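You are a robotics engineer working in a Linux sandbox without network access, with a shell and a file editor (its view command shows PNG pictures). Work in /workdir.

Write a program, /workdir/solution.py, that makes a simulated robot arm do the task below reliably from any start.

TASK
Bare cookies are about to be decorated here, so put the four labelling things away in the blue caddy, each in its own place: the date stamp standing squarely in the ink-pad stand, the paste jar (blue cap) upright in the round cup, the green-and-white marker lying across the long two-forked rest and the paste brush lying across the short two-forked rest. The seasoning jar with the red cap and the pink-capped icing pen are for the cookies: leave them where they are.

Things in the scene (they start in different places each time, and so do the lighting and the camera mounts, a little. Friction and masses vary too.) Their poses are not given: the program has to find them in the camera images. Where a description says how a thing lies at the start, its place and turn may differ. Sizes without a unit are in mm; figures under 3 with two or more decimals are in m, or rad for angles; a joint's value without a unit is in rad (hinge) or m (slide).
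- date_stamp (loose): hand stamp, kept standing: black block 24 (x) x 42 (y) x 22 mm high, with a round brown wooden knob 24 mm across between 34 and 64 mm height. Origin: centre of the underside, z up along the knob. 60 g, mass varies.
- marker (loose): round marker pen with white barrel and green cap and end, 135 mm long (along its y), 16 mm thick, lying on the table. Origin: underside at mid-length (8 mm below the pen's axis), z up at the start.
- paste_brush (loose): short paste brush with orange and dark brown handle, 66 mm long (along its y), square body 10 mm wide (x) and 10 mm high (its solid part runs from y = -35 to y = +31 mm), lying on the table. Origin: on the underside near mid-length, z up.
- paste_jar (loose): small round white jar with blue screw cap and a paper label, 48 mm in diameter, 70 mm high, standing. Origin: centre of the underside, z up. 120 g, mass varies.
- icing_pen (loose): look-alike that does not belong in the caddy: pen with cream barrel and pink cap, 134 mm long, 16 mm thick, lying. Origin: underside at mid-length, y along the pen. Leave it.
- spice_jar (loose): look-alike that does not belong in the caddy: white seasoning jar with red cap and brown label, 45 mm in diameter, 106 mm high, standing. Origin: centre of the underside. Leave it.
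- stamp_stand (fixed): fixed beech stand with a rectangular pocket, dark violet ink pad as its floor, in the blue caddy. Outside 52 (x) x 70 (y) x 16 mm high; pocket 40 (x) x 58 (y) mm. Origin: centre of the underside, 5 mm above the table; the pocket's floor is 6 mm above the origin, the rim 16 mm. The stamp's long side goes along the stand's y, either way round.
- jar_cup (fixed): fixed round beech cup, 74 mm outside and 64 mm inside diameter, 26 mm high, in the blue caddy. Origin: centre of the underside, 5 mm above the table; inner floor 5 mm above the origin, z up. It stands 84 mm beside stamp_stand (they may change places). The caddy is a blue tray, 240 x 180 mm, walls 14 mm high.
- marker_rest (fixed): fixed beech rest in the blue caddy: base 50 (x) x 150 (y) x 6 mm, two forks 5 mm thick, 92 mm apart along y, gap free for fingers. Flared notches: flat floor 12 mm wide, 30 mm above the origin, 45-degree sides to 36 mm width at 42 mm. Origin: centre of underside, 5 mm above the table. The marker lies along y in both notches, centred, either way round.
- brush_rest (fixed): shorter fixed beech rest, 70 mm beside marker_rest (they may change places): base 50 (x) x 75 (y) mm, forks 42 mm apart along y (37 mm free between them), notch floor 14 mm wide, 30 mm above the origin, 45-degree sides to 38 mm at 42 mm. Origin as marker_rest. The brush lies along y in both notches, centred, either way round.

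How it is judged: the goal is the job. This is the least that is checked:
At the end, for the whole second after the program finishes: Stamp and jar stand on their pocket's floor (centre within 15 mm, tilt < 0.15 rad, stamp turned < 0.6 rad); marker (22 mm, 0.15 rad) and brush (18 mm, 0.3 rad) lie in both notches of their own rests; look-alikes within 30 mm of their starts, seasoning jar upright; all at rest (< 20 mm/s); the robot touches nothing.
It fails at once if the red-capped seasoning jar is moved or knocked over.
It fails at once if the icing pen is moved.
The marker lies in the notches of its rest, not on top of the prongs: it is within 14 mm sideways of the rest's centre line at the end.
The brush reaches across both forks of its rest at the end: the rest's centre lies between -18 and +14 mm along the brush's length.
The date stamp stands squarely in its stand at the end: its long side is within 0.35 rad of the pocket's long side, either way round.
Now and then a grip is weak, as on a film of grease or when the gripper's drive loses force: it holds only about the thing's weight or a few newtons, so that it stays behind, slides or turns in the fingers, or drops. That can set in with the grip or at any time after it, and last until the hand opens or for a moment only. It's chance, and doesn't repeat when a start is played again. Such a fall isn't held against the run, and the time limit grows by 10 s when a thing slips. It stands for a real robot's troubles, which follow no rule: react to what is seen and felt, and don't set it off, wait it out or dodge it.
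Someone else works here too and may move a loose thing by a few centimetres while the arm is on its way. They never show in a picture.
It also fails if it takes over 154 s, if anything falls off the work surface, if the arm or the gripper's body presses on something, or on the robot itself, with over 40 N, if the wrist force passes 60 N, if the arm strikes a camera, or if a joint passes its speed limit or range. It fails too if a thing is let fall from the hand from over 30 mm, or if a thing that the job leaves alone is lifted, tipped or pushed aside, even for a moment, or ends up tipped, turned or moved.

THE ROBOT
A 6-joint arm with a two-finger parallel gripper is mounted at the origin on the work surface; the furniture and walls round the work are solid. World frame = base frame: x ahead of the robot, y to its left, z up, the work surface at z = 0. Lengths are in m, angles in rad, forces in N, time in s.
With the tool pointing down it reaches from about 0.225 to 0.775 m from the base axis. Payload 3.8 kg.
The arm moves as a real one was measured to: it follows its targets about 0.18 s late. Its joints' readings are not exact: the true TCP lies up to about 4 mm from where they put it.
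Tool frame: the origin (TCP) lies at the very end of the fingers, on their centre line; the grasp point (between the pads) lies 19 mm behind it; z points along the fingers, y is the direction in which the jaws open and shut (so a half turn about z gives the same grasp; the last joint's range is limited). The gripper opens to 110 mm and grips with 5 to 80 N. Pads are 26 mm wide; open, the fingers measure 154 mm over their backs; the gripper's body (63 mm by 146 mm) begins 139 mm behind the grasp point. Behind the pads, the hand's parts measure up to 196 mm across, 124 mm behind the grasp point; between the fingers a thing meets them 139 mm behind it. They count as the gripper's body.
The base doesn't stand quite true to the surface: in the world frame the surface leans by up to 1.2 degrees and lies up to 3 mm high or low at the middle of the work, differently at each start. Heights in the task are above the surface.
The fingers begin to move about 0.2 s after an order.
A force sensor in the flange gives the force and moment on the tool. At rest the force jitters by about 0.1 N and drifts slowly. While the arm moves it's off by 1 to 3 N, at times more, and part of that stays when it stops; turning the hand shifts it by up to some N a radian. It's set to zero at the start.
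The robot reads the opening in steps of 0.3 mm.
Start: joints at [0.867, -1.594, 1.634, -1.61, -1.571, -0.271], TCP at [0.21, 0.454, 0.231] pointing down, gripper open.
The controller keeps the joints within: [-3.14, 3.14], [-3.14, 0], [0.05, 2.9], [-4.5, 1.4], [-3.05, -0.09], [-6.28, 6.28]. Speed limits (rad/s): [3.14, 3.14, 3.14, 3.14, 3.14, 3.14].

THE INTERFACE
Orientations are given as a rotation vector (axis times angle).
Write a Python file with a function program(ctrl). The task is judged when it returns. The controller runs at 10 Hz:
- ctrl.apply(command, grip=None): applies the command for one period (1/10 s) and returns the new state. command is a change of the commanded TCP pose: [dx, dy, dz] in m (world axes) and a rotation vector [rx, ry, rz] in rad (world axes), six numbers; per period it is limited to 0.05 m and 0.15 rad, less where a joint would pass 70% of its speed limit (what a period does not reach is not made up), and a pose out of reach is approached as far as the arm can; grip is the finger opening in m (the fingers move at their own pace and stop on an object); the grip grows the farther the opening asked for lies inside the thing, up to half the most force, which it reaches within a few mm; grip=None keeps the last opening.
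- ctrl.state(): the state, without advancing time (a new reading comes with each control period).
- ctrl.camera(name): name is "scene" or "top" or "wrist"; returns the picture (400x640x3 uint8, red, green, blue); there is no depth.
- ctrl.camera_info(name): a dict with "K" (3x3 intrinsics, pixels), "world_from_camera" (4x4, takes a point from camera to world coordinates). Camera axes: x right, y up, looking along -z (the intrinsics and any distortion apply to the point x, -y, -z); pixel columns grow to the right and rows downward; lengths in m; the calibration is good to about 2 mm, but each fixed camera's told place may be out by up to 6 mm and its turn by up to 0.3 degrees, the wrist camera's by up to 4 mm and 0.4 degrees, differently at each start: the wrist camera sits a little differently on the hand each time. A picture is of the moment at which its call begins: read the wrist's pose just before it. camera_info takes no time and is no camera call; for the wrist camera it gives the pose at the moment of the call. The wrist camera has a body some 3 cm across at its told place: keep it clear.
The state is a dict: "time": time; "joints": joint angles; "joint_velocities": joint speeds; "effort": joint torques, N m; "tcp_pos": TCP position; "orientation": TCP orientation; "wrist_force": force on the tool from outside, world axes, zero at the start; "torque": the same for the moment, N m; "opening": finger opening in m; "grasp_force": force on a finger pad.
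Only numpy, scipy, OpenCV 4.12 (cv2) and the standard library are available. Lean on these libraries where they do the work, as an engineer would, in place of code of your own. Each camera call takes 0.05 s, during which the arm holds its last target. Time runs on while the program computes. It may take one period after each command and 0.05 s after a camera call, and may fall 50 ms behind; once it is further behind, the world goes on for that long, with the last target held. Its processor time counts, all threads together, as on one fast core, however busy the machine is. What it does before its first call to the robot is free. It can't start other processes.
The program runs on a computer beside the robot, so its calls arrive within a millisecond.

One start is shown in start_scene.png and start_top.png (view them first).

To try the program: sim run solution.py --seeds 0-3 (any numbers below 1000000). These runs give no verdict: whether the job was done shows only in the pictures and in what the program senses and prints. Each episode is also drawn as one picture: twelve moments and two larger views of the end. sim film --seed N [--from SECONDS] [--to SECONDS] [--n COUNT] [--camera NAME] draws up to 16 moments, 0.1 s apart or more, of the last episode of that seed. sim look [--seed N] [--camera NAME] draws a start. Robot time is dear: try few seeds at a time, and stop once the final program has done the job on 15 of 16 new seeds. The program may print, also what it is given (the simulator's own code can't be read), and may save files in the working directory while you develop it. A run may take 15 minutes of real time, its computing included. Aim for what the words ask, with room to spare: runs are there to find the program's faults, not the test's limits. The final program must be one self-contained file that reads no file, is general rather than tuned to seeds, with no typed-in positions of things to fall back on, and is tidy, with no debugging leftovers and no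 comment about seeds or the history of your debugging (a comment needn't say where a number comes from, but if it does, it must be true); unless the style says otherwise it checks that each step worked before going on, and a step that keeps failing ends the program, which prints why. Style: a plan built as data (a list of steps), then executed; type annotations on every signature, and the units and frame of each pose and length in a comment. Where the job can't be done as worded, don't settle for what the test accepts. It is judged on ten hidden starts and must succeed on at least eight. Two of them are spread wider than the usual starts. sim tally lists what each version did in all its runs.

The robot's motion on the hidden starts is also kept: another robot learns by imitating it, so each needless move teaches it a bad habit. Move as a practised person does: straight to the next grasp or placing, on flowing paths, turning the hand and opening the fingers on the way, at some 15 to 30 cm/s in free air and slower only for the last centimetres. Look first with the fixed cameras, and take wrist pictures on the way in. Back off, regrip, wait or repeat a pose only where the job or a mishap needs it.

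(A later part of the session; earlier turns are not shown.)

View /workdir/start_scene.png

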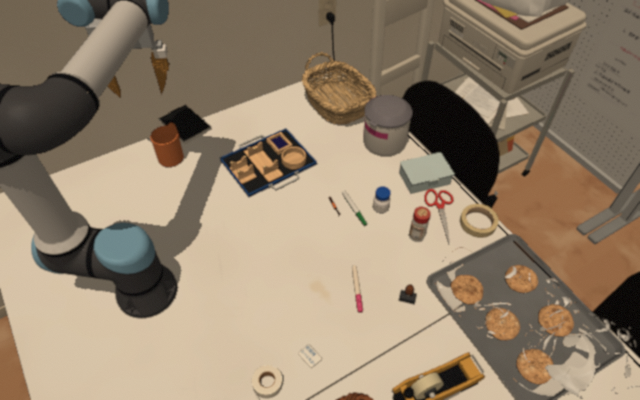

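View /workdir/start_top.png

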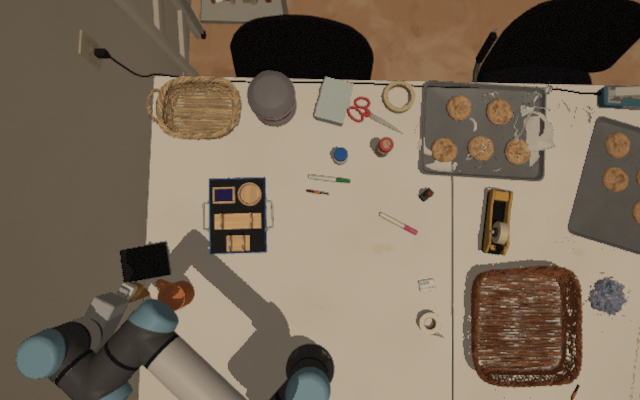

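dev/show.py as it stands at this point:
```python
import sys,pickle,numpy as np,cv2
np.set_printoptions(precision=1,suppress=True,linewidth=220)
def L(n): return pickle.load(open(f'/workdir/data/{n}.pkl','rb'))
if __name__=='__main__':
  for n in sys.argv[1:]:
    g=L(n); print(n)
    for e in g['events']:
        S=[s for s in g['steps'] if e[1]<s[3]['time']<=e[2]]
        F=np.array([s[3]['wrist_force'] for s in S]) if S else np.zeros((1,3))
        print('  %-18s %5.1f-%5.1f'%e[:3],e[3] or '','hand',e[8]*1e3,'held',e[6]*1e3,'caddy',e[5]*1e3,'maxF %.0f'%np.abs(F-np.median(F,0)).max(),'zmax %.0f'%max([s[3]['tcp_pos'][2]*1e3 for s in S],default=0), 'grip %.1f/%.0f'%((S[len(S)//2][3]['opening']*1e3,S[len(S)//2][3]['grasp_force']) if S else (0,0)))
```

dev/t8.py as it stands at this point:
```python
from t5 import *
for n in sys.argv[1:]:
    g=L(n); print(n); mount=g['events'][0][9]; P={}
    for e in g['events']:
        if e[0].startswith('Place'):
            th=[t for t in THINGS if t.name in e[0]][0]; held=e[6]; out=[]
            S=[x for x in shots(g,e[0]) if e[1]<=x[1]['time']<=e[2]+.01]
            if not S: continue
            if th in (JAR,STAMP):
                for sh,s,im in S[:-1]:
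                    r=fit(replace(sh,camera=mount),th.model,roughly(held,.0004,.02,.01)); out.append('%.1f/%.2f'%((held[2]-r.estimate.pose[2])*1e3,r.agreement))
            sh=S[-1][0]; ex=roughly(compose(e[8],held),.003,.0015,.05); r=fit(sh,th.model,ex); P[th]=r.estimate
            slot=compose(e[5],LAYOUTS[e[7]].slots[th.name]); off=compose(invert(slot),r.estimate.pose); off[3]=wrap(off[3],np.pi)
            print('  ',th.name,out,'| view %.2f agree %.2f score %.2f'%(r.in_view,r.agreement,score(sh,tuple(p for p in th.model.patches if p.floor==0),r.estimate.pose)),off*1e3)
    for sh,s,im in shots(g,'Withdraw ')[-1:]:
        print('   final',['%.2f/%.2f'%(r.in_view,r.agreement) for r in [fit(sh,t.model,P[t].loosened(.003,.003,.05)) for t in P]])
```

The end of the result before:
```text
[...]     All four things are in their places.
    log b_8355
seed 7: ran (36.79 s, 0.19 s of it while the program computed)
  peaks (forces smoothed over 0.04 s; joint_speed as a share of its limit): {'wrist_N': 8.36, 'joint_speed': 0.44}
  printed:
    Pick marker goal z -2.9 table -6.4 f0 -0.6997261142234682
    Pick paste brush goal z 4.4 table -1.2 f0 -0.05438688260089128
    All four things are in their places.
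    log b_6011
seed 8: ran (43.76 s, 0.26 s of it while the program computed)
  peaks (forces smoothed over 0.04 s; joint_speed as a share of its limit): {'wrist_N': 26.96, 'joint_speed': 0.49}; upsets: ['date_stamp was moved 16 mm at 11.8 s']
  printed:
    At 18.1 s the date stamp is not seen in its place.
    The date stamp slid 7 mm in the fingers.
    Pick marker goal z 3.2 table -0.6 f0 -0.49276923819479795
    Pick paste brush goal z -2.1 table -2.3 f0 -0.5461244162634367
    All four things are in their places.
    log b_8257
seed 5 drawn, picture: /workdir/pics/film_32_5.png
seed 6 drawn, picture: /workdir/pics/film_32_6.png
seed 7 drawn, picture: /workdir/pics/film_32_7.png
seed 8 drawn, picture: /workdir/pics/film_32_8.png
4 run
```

```bash
cd /workdir/dev; python3 show.py b_9764 b_8257; python3 t8.py b_9764 b_8355 b_6011 b_8257; cat > pics.py <<'E'
from show import *
g=L(sys.argv[1]); t0,t1=map(float,sys.argv[2:4]); I=[]
for t,n,s,i,im in g['pics']:
    if t0<=s['time']<=t1:
        im=im.copy(); cv2.putText(im,'%.2f %s z%.0f'%(s['time'],t,s['tcp_pos'][2]*1e3),(5,20),0,.6,(255,255,0),2); I.append(im)
I=I[:12]; I+=[I[0]*0]*(-len(I)%3)
cv2.imwrite('/workdir/'+(sys.argv[4] if len(sys.argv)>4 else 'm.png'),np.vstack([np.hstack(I[i:i+3]) for i in range(0,len(I),3)])[...,::-1])
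E
python3 pics.py b_9764 3.9 8.5; python3 pics.py b_8257 16 23 m2.png;  cat > tr.py <<'E'
from show import *
g=L(sys.argv[1]); t0,t1=map(float,sys.argv[2:4])
for t,c,gr,s in g['steps']:
    if t0<=s['time']<=t1: print('%.2f %-18s'%(s['time'],t),c*1e3,gr,s['tcp_pos']*1e3,s['wrist_force'],'%.1f %.1f'%(s['opening']*1e3,s['grasp_force']))
E
python3 tr.py b_9764 4.3 8.5;  python3 tr.py b_8257 16.5 22.5
```

View /workdir/m.png

View /workdir/m2.png

```text
b_9764
  Survey               0.0-  0.0  hand [ 209.7  453.9  231.1 1138.    -0. ] held [0. 0. 0. 0.] caddy [ 542.8  293.     0.9 6172.1] maxF 0 zmax 0 grip 0.0/0
  Pick paste jar       0.0-  5.0  hand [ 629.2 -163.7   23.7 1138.     0. ] held [  0.    0.  -30.1   0. ] caddy [ 545.2  286.7    2.  6164.5] maxF 2 zmax 231 grip 71.9/0
  Place paste jar      5.0-  5.8 the paste jar stayed behind in a weak grip hand [ 629.2 -163.7   25.4 1138.    -0. ] held [  0.    0.  -30.1   0. ] caddy [ 545.2  286.7    2.  6164.5] maxF 3 zmax 50 grip 42.3/2
  Find paste jar       5.8-  6.5  hand [ 629.2 -163.7   23.6 1138.     0. ] held [  0.    0.  -30.1   0. ] caddy [ 545.2  286.7    2.  6164.5] maxF 0 zmax 24 grip 46.4/2
  Pick paste jar       6.5-  7.2  hand [ 629.4 -164.    23.3 1138.     0. ] held [  0.   0. -30.   0.] caddy [ 545.2  286.7    2.  6164.5] maxF 1 zmax 24 grip 71.9/0
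  Place paste jar      7.2- 11.2  hand [ 612.3  326.3   42.8 1138.     0. ] held [  0.   0. -30.   0.] caddy [ 540.4  292.6    1.4 6164.8] maxF 2 zmax 136 grip 42.0/40
  Pick date stamp     11.2- 16.0  hand [ 541.6 -351.7    5.9 2437.     0.1] held [  0.    0.  -14.9   0. ] caddy [ 540.4  292.6    1.4 6164.8] maxF 2 zmax 145 grip 48.0/0
  Place date stamp    16.0- 20.3  hand [ 602.8  243.4   28.5 1453.7    0. ] held [  0.    0.  -14.9   0. ] caddy [ 540.7  293.     1.1 6166.1] maxF 3 zmax 107 grip 19.2/40
  Pick marker         20.3- 24.4  hand [ 491.4   86.2    1.5 1138.    -0. ] held [   0.1    0.    -3.5 3141.6] caddy [ 540.7  293.     1.1 6166.1] maxF 5 zmax 125 grip 40.0/0
  Place marker        24.4- 27.2  hand [ 523.2  293.6   41.2 1451.     0. ] held [   0.1    0.    -3.5 3141.6] caddy [ 540.6  291.5    1.2 6163.4] maxF 2 zmax 110 grip 9.4/40
  Pick paste brush    27.2- 32.2  hand [ 390.  -262.4   -4.6 2190.3   -0. ] held [-0.  0. -5.  0.] caddy [ 540.6  291.5    1.2 6163.4] maxF 7 zmax 110 grip 33.9/0
  Place paste brush   32.2- 36.4  hand [ 454.1  301.1   42.7 1449.8    0. ] held [-0.  0. -5.  0.] caddy [ 541.   290.5    1.2 6162.1] maxF 3 zmax 119 grip 3.4/40
  Withdraw            36.4- 37.3  hand [ 454.3  301.2  130.9 1449.8   -0.3] held [-0.  0. -5.  0.] caddy [ 541.   290.5    1.2 6162.1] maxF 1 zmax 131 grip 27.9/0
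b_8257
  Survey               0.0-  0.0  hand [ 209.7  453.9  231.1 1138.    -0. ] held [0. 0. 0. 0.] caddy [491.6 344.6   0.8 142.2] maxF 0 zmax 0 grip 0.0/0
  Pick paste jar       0.0-  4.9  hand [ 545.9 -136.1   25.2 1138.     0. ] held [  0.   0. -30.   0.] caddy [494.3 339.6  -2.8 131.5] maxF 2 zmax 231 grip 71.9/0
  Place paste jar      4.9-  9.0  hand [ 553.7  388.8   36.8 1138.     0. ] held [  0.   0. -30.   0.] caddy [492.8 337.7  -4.7 141.2] maxF 3 zmax 126 grip 44.4/40
  Pick date stamp      9.0- 13.9  hand [ 416.6 -274.4   12.  2641.5    0.1] held [  0.1   0.  -15.    0. ] caddy [492.8 337.7  -4.7 141.2] maxF 5 zmax 139 grip 48.0/0
  Place date stamp    13.9- 18.1 the date stamp is not seen in its place hand [ 565.2  303.3   31.2 1706.3   -0.3] held [  0.1   0.  -15.    0. ] caddy [492.5 335.6  -5.1 135.4] maxF 17 zmax 104 grip 21.5/40
  Find date stamp     18.1- 20.4  hand [ 570.6  263.8  172.9 1706.3    0. ] held [  0.1   0.  -15.    0. ] caddy [492.5 335.6  -5.1 135.4] maxF 2 zmax 185 grip 48.0/0
  Pick date stamp     20.4- 22.6  hand [ 566.5  308.1   37.1 1699.8   -0.1] held [ -0.    0.  -15.1   0. ] caddy [492.5 335.6  -5.1 135.4] maxF 1 zmax 171 grip 48.0/0
  Place date stamp    22.6- 24.6  hand [ 565.3  304.3   37.5 1706.7   -1.9] held [ -0.    0.  -22.5   0. ] caddy [492.5 335.6  -5.1 135.4] maxF 26 zmax 79 grip 18.1/40
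  Pick marker         24.6- 29.7  hand [ 428.4  -39.     1.9 1003.4   -0. ] held [   0.     0.    -2.  3141.6] caddy [492.5 335.6  -5.1 135.4] maxF 13 zmax 128 grip 40.0/0
  Place marker        29.7- 33.1  hand [ 405.9  324.7   36.6 1707.4   -0.1] held [   0.     0.    -2.  3141.6] caddy [492.6 336.7  -5.8 136.6] maxF 27 zmax 106 grip 11.8/40
  Pick paste brush    33.1- 37.8  hand [ 618.2  -76.6    0.2 2930.6   -0. ] held [ 0.   0.  -4.7  0. ] caddy [492.6 336.7  -5.8 136.6] maxF 9 zmax 105 grip 33.9/0
  Place paste brush   37.8- 41.5  hand [ 472.9  342.1   36.4 1703.7    0. ] held [ 0.   0.  -4.7  0. ] caddy [490.2 344.6  -4.7 132.7] maxF 4 zmax 109 grip 6.4/40
  Withdraw            41.5- 42.4  hand [ 473.1  342.2  124.6 1703.7   -0.2] held [ 0.   0.  -4.7  0. ] caddy [490.2 344.6  -4.7 132.7] maxF 2 zmax 125 grip 27.9/0
b_9764
   paste jar [] | view 0.66 agree 1.00 score 1.00 [-478.8  -69.6  -17.  -314.1]
   paste jar ['0.1/1.00', '-0.2/1.00', '-0.3/1.00', '-1.1/1.00', '-1.1/1.00', '-1.0/1.00'] | view 1.00 agree 1.00 score 1.00 [   0.3    0.     2.4 -314.4]
   date stamp ['-2.0/0.79', '-3.5/0.75', '-2.4/0.96', '-2.6/0.85', '-2.3/0.82', '-1.4/0.68'] | view 1.00 agree 0.91 score 1.00 [ 1.1 -0.5  3.1 -4.9]
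   marker [] | view 0.80 agree 1.00 score 1.00 [1.4 0.1 3.4 2.3]
   paste brush [] | view 1.00 agree 0.93 score 1.00 [ 0.5 -0.3  1.6  7.8]
   final ['1.00/0.94', '1.00/0.66', '0.23/0.00', '1.00/0.93']
b_8355
   paste jar ['0.2/1.00', '0.2/1.00', '0.2/1.00', '0.2/1.00', '-0.0/1.00', '-0.4/0.91'] | view 1.00 agree 0.95 score 0.89 [   0.9    0.     0.8 -357.5]
   date stamp ['5.8/0.52', '1.5/0.50', '2.1/0.40', '3.3/0.46', '4.0/0.54', '1.2/0.50'] | view 1.00 agree 0.75 score 1.00 [-2.1  0.1  2.1 -2.7]
   marker [] | view 1.00 agree 1.00 score 1.00 [  0.   -0.5   2.7 -10.1]
   paste brush [] | view 1.00 agree 0.93 score 1.00 [ 0.1 -0.3  3.4  1.5]
   final ['1.00/1.00', '0.81/0.70', '1.00/1.00', '1.00/0.91']
b_6011
   paste jar ['-0.2/1.00', '-0.0/1.00', '2.6/1.00', '1.3/1.00', '1.4/1.00', '1.6/1.00'] | view 1.00 agree 1.00 score 1.00 [   0.9   -0.2    2.6 -285.2]
   date stamp ['-2.3/0.70', '-2.4/0.67', '-1.9/0.78', '-3.0/0.56', '0.9/0.63', '-7.0/0.37'] | view 1.00 agree 0.70 score 1.00 [ 1.  -0.4  2.9  1.3]
   marker [] | view 1.00 agree 1.00 score 1.00 [ 0.3 -0.1  2.4 -3.2]
   paste brush [] | view 1.00 agree 0.96 score 1.00 [-0.3 -0.2  3.4  4.7]
   final ['1.00/1.00', '0.30/0.95', '1.00/1.00', '1.00/0.84']
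b_8257
   paste jar ['-0.2/1.00', '-0.2/1.00', '-0.2/1.00', '-1.3/1.00', '-0.9/1.00', '-1.1/1.00'] | view 1.00 agree 1.00 score 1.00 [   2.2   -0.3    1.6 -574. ]
   date stamp ['-2.8/0.80', '-3.2/0.80', '-3.4/0.73', '-2.9/0.77', '-3.1/0.83', '-4.3/0.83'] | view 1.00 agree 0.53 score 0.67 [  4.4  -0.6   8.2 -25.3]
   date stamp ['5.6/0.59', '23.8/0.39', '0.1/0.54', '7.4/0.36'] | view 1.00 agree 0.59 score 0.49 [-0.5 -0.5  8.6 -7.9]
   marker [] | view 1.00 agree 1.00 score 1.00 [0.4 0.1 6.2 6.1]
   paste brush [] | view 1.00 agree 0.93 score 1.00 [ 0.1 -0.1  1.6  0.3]
   final ['1.00/1.00', '0.16/1.00', '0.00/0.00', '1.00/0.93']
4.30 Pick paste jar     [-0.   0.  -3.8  0.   0.   0. ] 0.07200000000000001 [ 629.2 -163.8   35.8] [-0.5 -0.3  0.5] 71.9 0.0
4.40 Pick paste jar     [-0.   0.  -2.7  0.   0.   0. ] 0.07200000000000001 [ 629.2 -163.8   32.1] [ 0.9 -0.2  0.7] 71.9 0.0
4.50 Pick paste jar     [-0.  0. -2.  0.  0.  0.] None [ 629.2 -163.8   28.9] [0.4 0.2 0.1] 71.9 0.0
4.60 Pick paste jar     [-0.   0.  -1.2  0.   0.   0. ] None [ 629.2 -163.7   26.5] [ 0.2 -0.4  0.4] 71.9 0.0
4.70 Pick paste jar     [0. 0. 0. 0. 0. 0.] 0.0 [ 629.1 -163.7   24.8] [ 0.2 -0.6  0.5] 71.9 0.0
4.80 Pick paste jar     [0. 0. 0. 0. 0. 0.] 0.0 [ 629.1 -163.7   24. ] [ 0.3 -0.3 -0.3] 71.9 0.0
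4.90 Pick paste jar     [0. 0. 0. 0. 0. 0.] 0.0 [ 629.2 -163.7   23.7] [-0.9  0.5  0.5] 46.0 3.3
5.00 Pick paste jar     [0. 0. 0. 0. 0. 0.] 0.0 [ 629.2 -163.7   23.7] [-0.3  0.   1.7] 44.0 40.0
5.10 Place paste jar    [0.  0.  4.6 0.  0.  0. ] None [ 629.1 -163.7   23.9] [ 0.5  0.3 -1.3] 43.0 22.2
5.20 Place paste jar    [ 0.   0.  11.4  0.   0.   0. ] None [ 629.  -163.7   26.5] [ 0.2 -0.2 -0.8] 46.0 2.1
5.30 Place paste jar    [ 0.   0.  18.5  0.   0.   0. ] None [ 629.  -163.7   34. ] [ 0.9 -0.6 -1.9] 43.7 1.9
5.45 Place paste jar    [ -0.1   0.  -27.3   0.   -0.   -0. ] None [ 629.8 -164.1   49.7] [ 0.3 -0.4  2.6] 42.3 1.9
5.55 Place paste jar    [ 0.  -0.  -3.2 -0.   0.   0. ] None [ 629.7 -164.    42.2] [ 1.3 -0.4 -0.8] 42.3 1.9
5.65 Place paste jar    [ 0.  -0.  -2.6 -0.   0.   0. ] None [ 629.2 -163.8   33.2] [ 0.4 -0.7 -0. ] 44.0 1.6
5.75 Place paste jar    [ 0.  -0.  -1.4 -0.   0.   0. ] None [ 629.2 -163.8   28.2] [0.9 0.1 0.1] 45.7 1.9
5.85 Place paste jar    [0. 0. 0. 0. 0. 0.] None [ 629.2 -163.7   25.4] [ 0.7 -0.8  0.8] 46.4 1.9
5.95 Find paste jar     [0. 0. 0. 0. 0. 0.] None [ 629.2 -163.7   24.2] [ 0.3 -0.2  0.2] 46.4 1.9
6.05 Find paste jar     [0. 0. 0. 0. 0. 0.] None [ 629.2 -163.7   23.8] [0.7 0.1 0.1] 46.4 1.9
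6.15 Find paste jar     [0. 0. 0. 0. 0. 0.] None [ 629.2 -163.7   23.7] [ 0.3 -0.1  0.7] 46.4 1.9
6.25 Find paste jar     [0. 0. 0. 0. 0. 0.] 0.07200000000000001 [ 629.2 -163.8   23.7] [ 0.6 -0.1  0.3] 46.4 1.9
6.35 Find paste jar     [0. 0. 0. 0. 0. 0.] 0.07200000000000001 [ 629.2 -163.7   23.6] [ 0.6 -0.3  0.5] 46.4 1.9
6.45 Find paste jar     [0. 0. 0. 0. 0. 0.] 0.07200000000000001 [ 629.2 -163.7   23.6] [ 0.4 -0.3  0.1] 66.2 0.0
6.55 Find paste jar     [0. 0. 0. 0. 0. 0.] 0.07200000000000001 [ 629.2 -163.7   23.6] [ 0.  -0.1  0.4] 71.2 0.0
6.70 Pick paste jar     [ 0.3 -0.2 -0.3  0.   0.   0. ] 0.07200000000000001 [ 629.2 -163.8   23.6] [0.4 0.2 0.4] 71.9 0.0
6.85 Pick paste jar     [0. 0. 0. 0. 0. 0.] 0.0 [ 629.4 -163.9   23.4] [0.7 0.1 0.1] 71.9 0.0
6.95 Pick paste jar     [0. 0. 0. 0. 0. 0.] 0.0 [ 629.4 -164.    23.3] [0.5 0.2 0.4] 71.9 0.0
7.05 Pick paste jar     [0. 0. 0. 0. 0. 0.] 0.0 [ 629.4 -164.    23.3] [-1.   0.1  0.3] 46.0 3.4
7.15 Pick paste jar     [0. 0. 0. 0. 0. 0.] 0.0 [ 629.4 -164.    23.3] [0.2 0.2 0.6] 42.0 40.0
7.25 Place paste jar    [0.  0.  4.6 0.  0.  0. ] None [ 629.3 -163.9   23.5] [ 0.2 -0.4 -0.5] 42.0 40.0
7.35 Place paste jar    [ 0.   0.  11.4  0.   0.   0. ] None [ 629.2 -163.9   26.1] [ 0.2  0.1 -1.8] 42.0 40.0
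7.45 Place paste jar    [ 0.   0.  18.5  0.   0.   0. ] None [ 629.2 -163.9   33.6] [-0.3 -0.8 -2.3] 42.0 40.0
7.60 Place paste jar    [-0.1  3.  22.   0.   0.   0. ] None [ 629.5 -163.8   52. ] [ 0.1 -0.6 -2.5] 42.0 40.0
7.70 Place paste jar    [-0.3 12.6 18.2  0.   0.   0. ] None [ 629.4 -161.8   67.3] [ 0.3 -2.  -1.6] 42.0 40.0
7.80 Place paste jar    [-0.6 22.4 14.3  0.   0.   0. ] None [ 629.5 -154.    84.9] [ 0.2 -1.6 -0.1] 42.0 40.0
7.90 Place paste jar    [-0.7 26.5  9.   0.   0.   0. ] None [ 629.3 -138.1  100.8] [ 1.2 -1.  -0.2] 42.0 40.0
8.00 Place paste jar    [-0.7 27.4  5.5  0.   0.   0. ] None [ 628.9 -115.9  113. ] [ 1.  -0.6 -1.1] 42.0 40.0
8.10 Place paste jar    [-0.7 27.8  3.3  0.   0.   0. ] None [628.3 -90.4 121.3] [ 0.2 -0.4 -0.6] 42.0 40.0
8.20 Place paste jar    [-0.7 27.9  1.8  0.   0.   0. ] None [627.7 -63.4 126.7] [-0.3 -0.4 -1.1] 42.0 40.0
8.30 Place paste jar    [-0.7 28.   0.8  0.   0.   0. ] None [627.  -35.8 129.8] [0.6 0.2 0.1] 42.0 40.0
8.40 Place paste jar    [-0.7 28.   0.7  0.   0.   0. ] None [626.2  -8.  131.6] [ 0.3 -0.  -1.8] 42.0 40.0
8.50 Place paste jar    [-0.7 28.   0.7  0.   0.   0. ] None [625.5  19.9 132.6] [-0.  -0.2 -0.5] 42.0 40.0
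16.56 Place date stamp   [  6.7  26.3  -5.4   0.    0.  -20.5] None [547.3 231.8 101.8] [ 1.6 -2.1 -0.5] 21.5 40.0
16.66 Place date stamp   [  5.1  19.9  -8.8   0.    0.  -10. ] None [553.7 255.8  98. ] [ 1.8 -0.1 -0.9] 21.5 40.0
16.81 Place date stamp   [  2.3   8.6 -11.9   0.    0.   -7.5] None [560.5 284.6  88.8] [2.2 0.2 0.6] 21.5 40.0
16.91 Place date stamp   [  0.2   0.5 -14.2   0.    0.   -2. ] None [563.2 295.2  80.4] [2.2 0.6 0.2] 21.5 40.0
17.01 Place date stamp   [ -0.   -0.2 -10.9   0.    0.   -0.7] None [564.4 300.5  68.8] [ 2.4  0.1 -0.2] 21.5 40.0
17.16 Place date stamp   [-0.  -0.1 -7.8  0.   0.  -0.3] None [564.8 302.7  53.6] [2.3 0.8 0.2] 21.5 40.0
17.26 Place date stamp   [-0.  -0.  -5.8  0.   0.  -0.1] None [565.  303.   46.4] [ 2.1  0.6 -0.7] 21.5 40.0
17.36 Place date stamp   [-0.  -0.  -4.5  0.   0.  -0. ] None [565.  303.1  39.9] [ 2.6  0.  -0.8] 21.5 40.0
17.51 Place date stamp   [-0.  -0.  -3.4  0.   0.  -0. ] None [565.  303.1  33. ] [ 2.  -0.6 -0.4] 21.5 40.0
17.61 Place date stamp   [-0.  -0.  -2.4  0.   0.  -0. ] None [565.3 303.3  30.3] [ 0.3  0.7 13. ] 21.5 40.0
17.71 Place date stamp   [0.1 0.2 6.2 0.3 0.  0.1] None [565.8 303.8  29. ] [-0.4  2.9 16.1] 21.5 40.0
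17.81 Place date stamp   [0. 0. 0. 0. 0. 0.] 0.041999999999999996 [565.6 303.5  29.8] [ 2.  -0.3  0.3] 21.5 40.0
17.91 Place date stamp   [0. 0. 0. 0. 0. 0.] 0.041999999999999996 [565.1 303.3  30.5] [ 1.7 -0.6 -0.5] 21.5 40.0
18.01 Place date stamp   [0. 0. 0. 0. 0. 0.] 0.041999999999999996 [565.2 303.3  31. ] [ 2.3 -0.2  0.1] 38.0 0.0
18.11 Place date stamp   [0. 0. 0. 0. 0. 0.] 0.041999999999999996 [565.2 303.3  31.2] [ 2.3 -0.6  0.3] 41.7 0.0
18.26 Find date stamp    [0. 0. 0. 0. 0. 0.] None [565.2 303.3  31.3] [ 2.4 -0.5 -0.3] 42.0 0.0
18.36 Find date stamp    [0. 0. 0. 0. 0. 0.] None [565.2 303.3  31.3] [ 2.1 -0.7 -0.6] 42.0 0.0
18.46 Find date stamp    [0. 0. 0. 0. 0. 0.] None [565.2 303.3  31.3] [ 2.1 -0.2 -0.6] 42.0 0.0
18.56 Find date stamp    [0. 0. 0. 0. 0. 0.] 0.048 [565.2 303.3  31.3] [ 2.1 -0.3 -0.1] 42.0 0.0
18.66 Find date stamp    [0. 0. 0. 0. 0. 0.] 0.048 [565.2 303.3  31.3] [ 2.3 -0.6 -0.1] 42.0 0.0
18.76 Find date stamp    [0. 0. 0. 0. 0. 0.] 0.048 [565.2 303.3  31.3] [ 2.4 -0.4 -0.3] 47.4 0.0
18.91 Find date stamp    [0.  0.  4.6 0.  0.  0. ] None [565.1 303.3  31.5] [ 2.2 -0.6 -1.2] 48.0 0.0
19.01 Find date stamp    [ 0.   0.  11.4  0.   0.   0. ] None [565.  303.3  34.2] [ 2.  -0.1 -0.6] 48.0 0.0
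19.11 Find date stamp    [ 0.   0.  18.5  0.   0.   0. ] None [565.  303.3  41.7] [ 1.3 -0.5 -0.9] 48.0 0.0
19.21 Find date stamp    [ 0.   0.  25.2  0.   0.   0. ] None [565.1 303.3  55.5] [ 1.3 -0.1 -1.4] 48.0 0.0
19.31 Find date stamp    [ 0.2 -1.7 23.8 -0.  -0.   0. ] None [565.5 303.2  75.5] [ 2.9  0.  -0.6] 48.0 0.0
19.41 Find date stamp    [ 1.2 -8.6 25.7 -0.1 -0.  -0. ] None [565.9 302.1  98.4] [2.1 1.1 0.9] 48.0 0.0
19.51 Find date stamp    [ 1.3 -9.5 21.3 -0.1 -0.  -0. ] None [566.7 297.2 122.6] [3.1 0.  0.1] 48.0 0.0
19.61 Find date stamp    [ 1.  -7.4 14.6 -0.1 -0.   0. ] None [567.9 289.6 145.3] [1.2 1.1 0.3] 48.0 0.0
19.71 Find date stamp    [ 0.8 -5.7  9.5 -0.  -0.   0. ] None [568.8 281.8 163.7] [2.  0.8 1.8] 48.0 0.0
19.81 Find date stamp    [ 0.7 -5.   3.4 -0.  -0.  -0. ] None [569.6 275.1 176.9] [ 2.2 -0.2  0.9] 48.0 0.0
19.91 Find date stamp    [ 0.2 -1.6 -5.1 -0.  -0.   0. ] None [570.2 269.5 184.3] [ 1.8 -0.8  1.6] 48.0 0.0
20.01 Find date stamp    [ 0.   0.  -4.7  0.   0.   0. ] None [570.5 266.1 185. ] [ 1.8 -0.7  0.3] 48.0 0.0
20.11 Find date stamp    [ 0.   0.  -3.7  0.   0.   0. ] None [570.5 264.5 182.1] [ 2.  -0.5  0.5] 48.0 0.0
20.21 Find date stamp    [ 0.   0.  -2.8  0.   0.   0. ] None [570.6 264.  178.6] [ 2.5 -0.1 -0.4] 48.0 0.0
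20.31 Find date stamp    [ 0.   0.  -1.9  0.   0.   0. ] None [570.6 263.8 175.4] [ 2.5 -0.9  0.4] 48.0 0.0
20.41 Find date stamp    [ 0.   0.  -1.2  0.   0.   0. ] None [570.6 263.8 172.9] [ 2.  -0.7  0. ] 48.0 0.0
20.56 Pick date stamp    [-0.3  3.9 -2.4  0.   0.  -0.1] 0.048 [570.5 264.  170.6] [ 1.7 -1.   0.4] 48.0 0.0
20.71 Pick date stamp    [-0.9  9.8 -6.1  0.   0.   2.3] 0.048 [570.4 267.1 168.1] [ 2.2 -0.9  0.2] 48.0 0.0
20.81 Pick date stamp    [ -1.4  15.4 -10.2   0.    0.   -0.6] 0.048 [570.  273.1 164.4] [ 2.1 -1.1  0.5] 48.0 0.0
20.91 Pick date stamp    [ -1.1  12.  -15.8   0.    0.   -1.3] 0.048 [569.1 284.  156.8] [ 2.6 -0.9  1.3] 48.0 0.0
21.06 Pick date stamp    [ -0.3   2.7 -20.    0.    0.   -4.3] 0.048 [567.6 299.4 140.5] [1.1 0.6 1.2] 48.0 0.0
21.16 Pick date stamp    [ -0.1   0.3 -23.1   0.    0.   -1.6] 0.048 [567.4 304.5 126.4] [ 2.4 -0.5  1.1] 48.0 0.0
21.26 Pick date stamp    [ -0.    0.1 -16.7   0.    0.   -0.6] 0.048 [567.1 306.8 107.3] [ 2.2 -0.9 -0.4] 48.0 0.0
21.41 Pick date stamp    [ -0.    0.  -11.3   0.    0.   -0.3] 0.048 [566.6 307.8  83.3] [ 2.3 -0.4 -0.4] 48.0 0.0
21.51 Pick date stamp    [-0.   0.  -8.   0.   0.  -0.1] 0.048 [566.6 308.   72.4] [ 1.7 -1.2 -0.5] 48.0 0.0
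21.61 Pick date stamp    [-0.   0.  -5.9  0.   0.  -0. ] 0.048 [566.5 308.   63. ] [ 1.4 -0.7 -0.7] 48.0 0.0
21.76 Pick date stamp    [-0.   0.  -4.5  0.   0.  -0. ] 0.048 [566.4 308.1  53.4] [ 2.  -0.4 -0.3] 48.0 0.0
21.86 Pick date stamp    [-0.   0.  -3.5  0.   0.  -0. ] 0.048 [566.5 308.1  49.1] [ 1.5 -0.6  0.1] 48.0 0.0
21.96 Pick date stamp    [-0.   0.  -2.6  0.   0.  -0. ] 0.048 [566.5 308.1  45.3] [ 1.9 -0.7  0.1] 48.0 0.0
22.11 Pick date stamp    [-0.   0.  -1.9  0.   0.  -0. ] None [566.4 308.1  41.1] [ 1.7 -0.6 -0.1] 48.0 0.0
22.21 Pick date stamp    [-0.  0. -1.  0.  0. -0.] None [566.5 308.1  39.3] [ 1.7 -1.1  0.2] 48.0 0.0
22.31 Pick date stamp    [0. 0. 0. 0. 0. 0.] 0.0 [566.4 308.1  38. ] [ 2.4 -0.4  0.1] 48.0 0.0
22.41 Pick date stamp    [0. 0. 0. 0. 0. 0.] 0.0 [566.4 308.1  37.4] [ 1.9 -0.2 -0. ] 48.0 0.0
```

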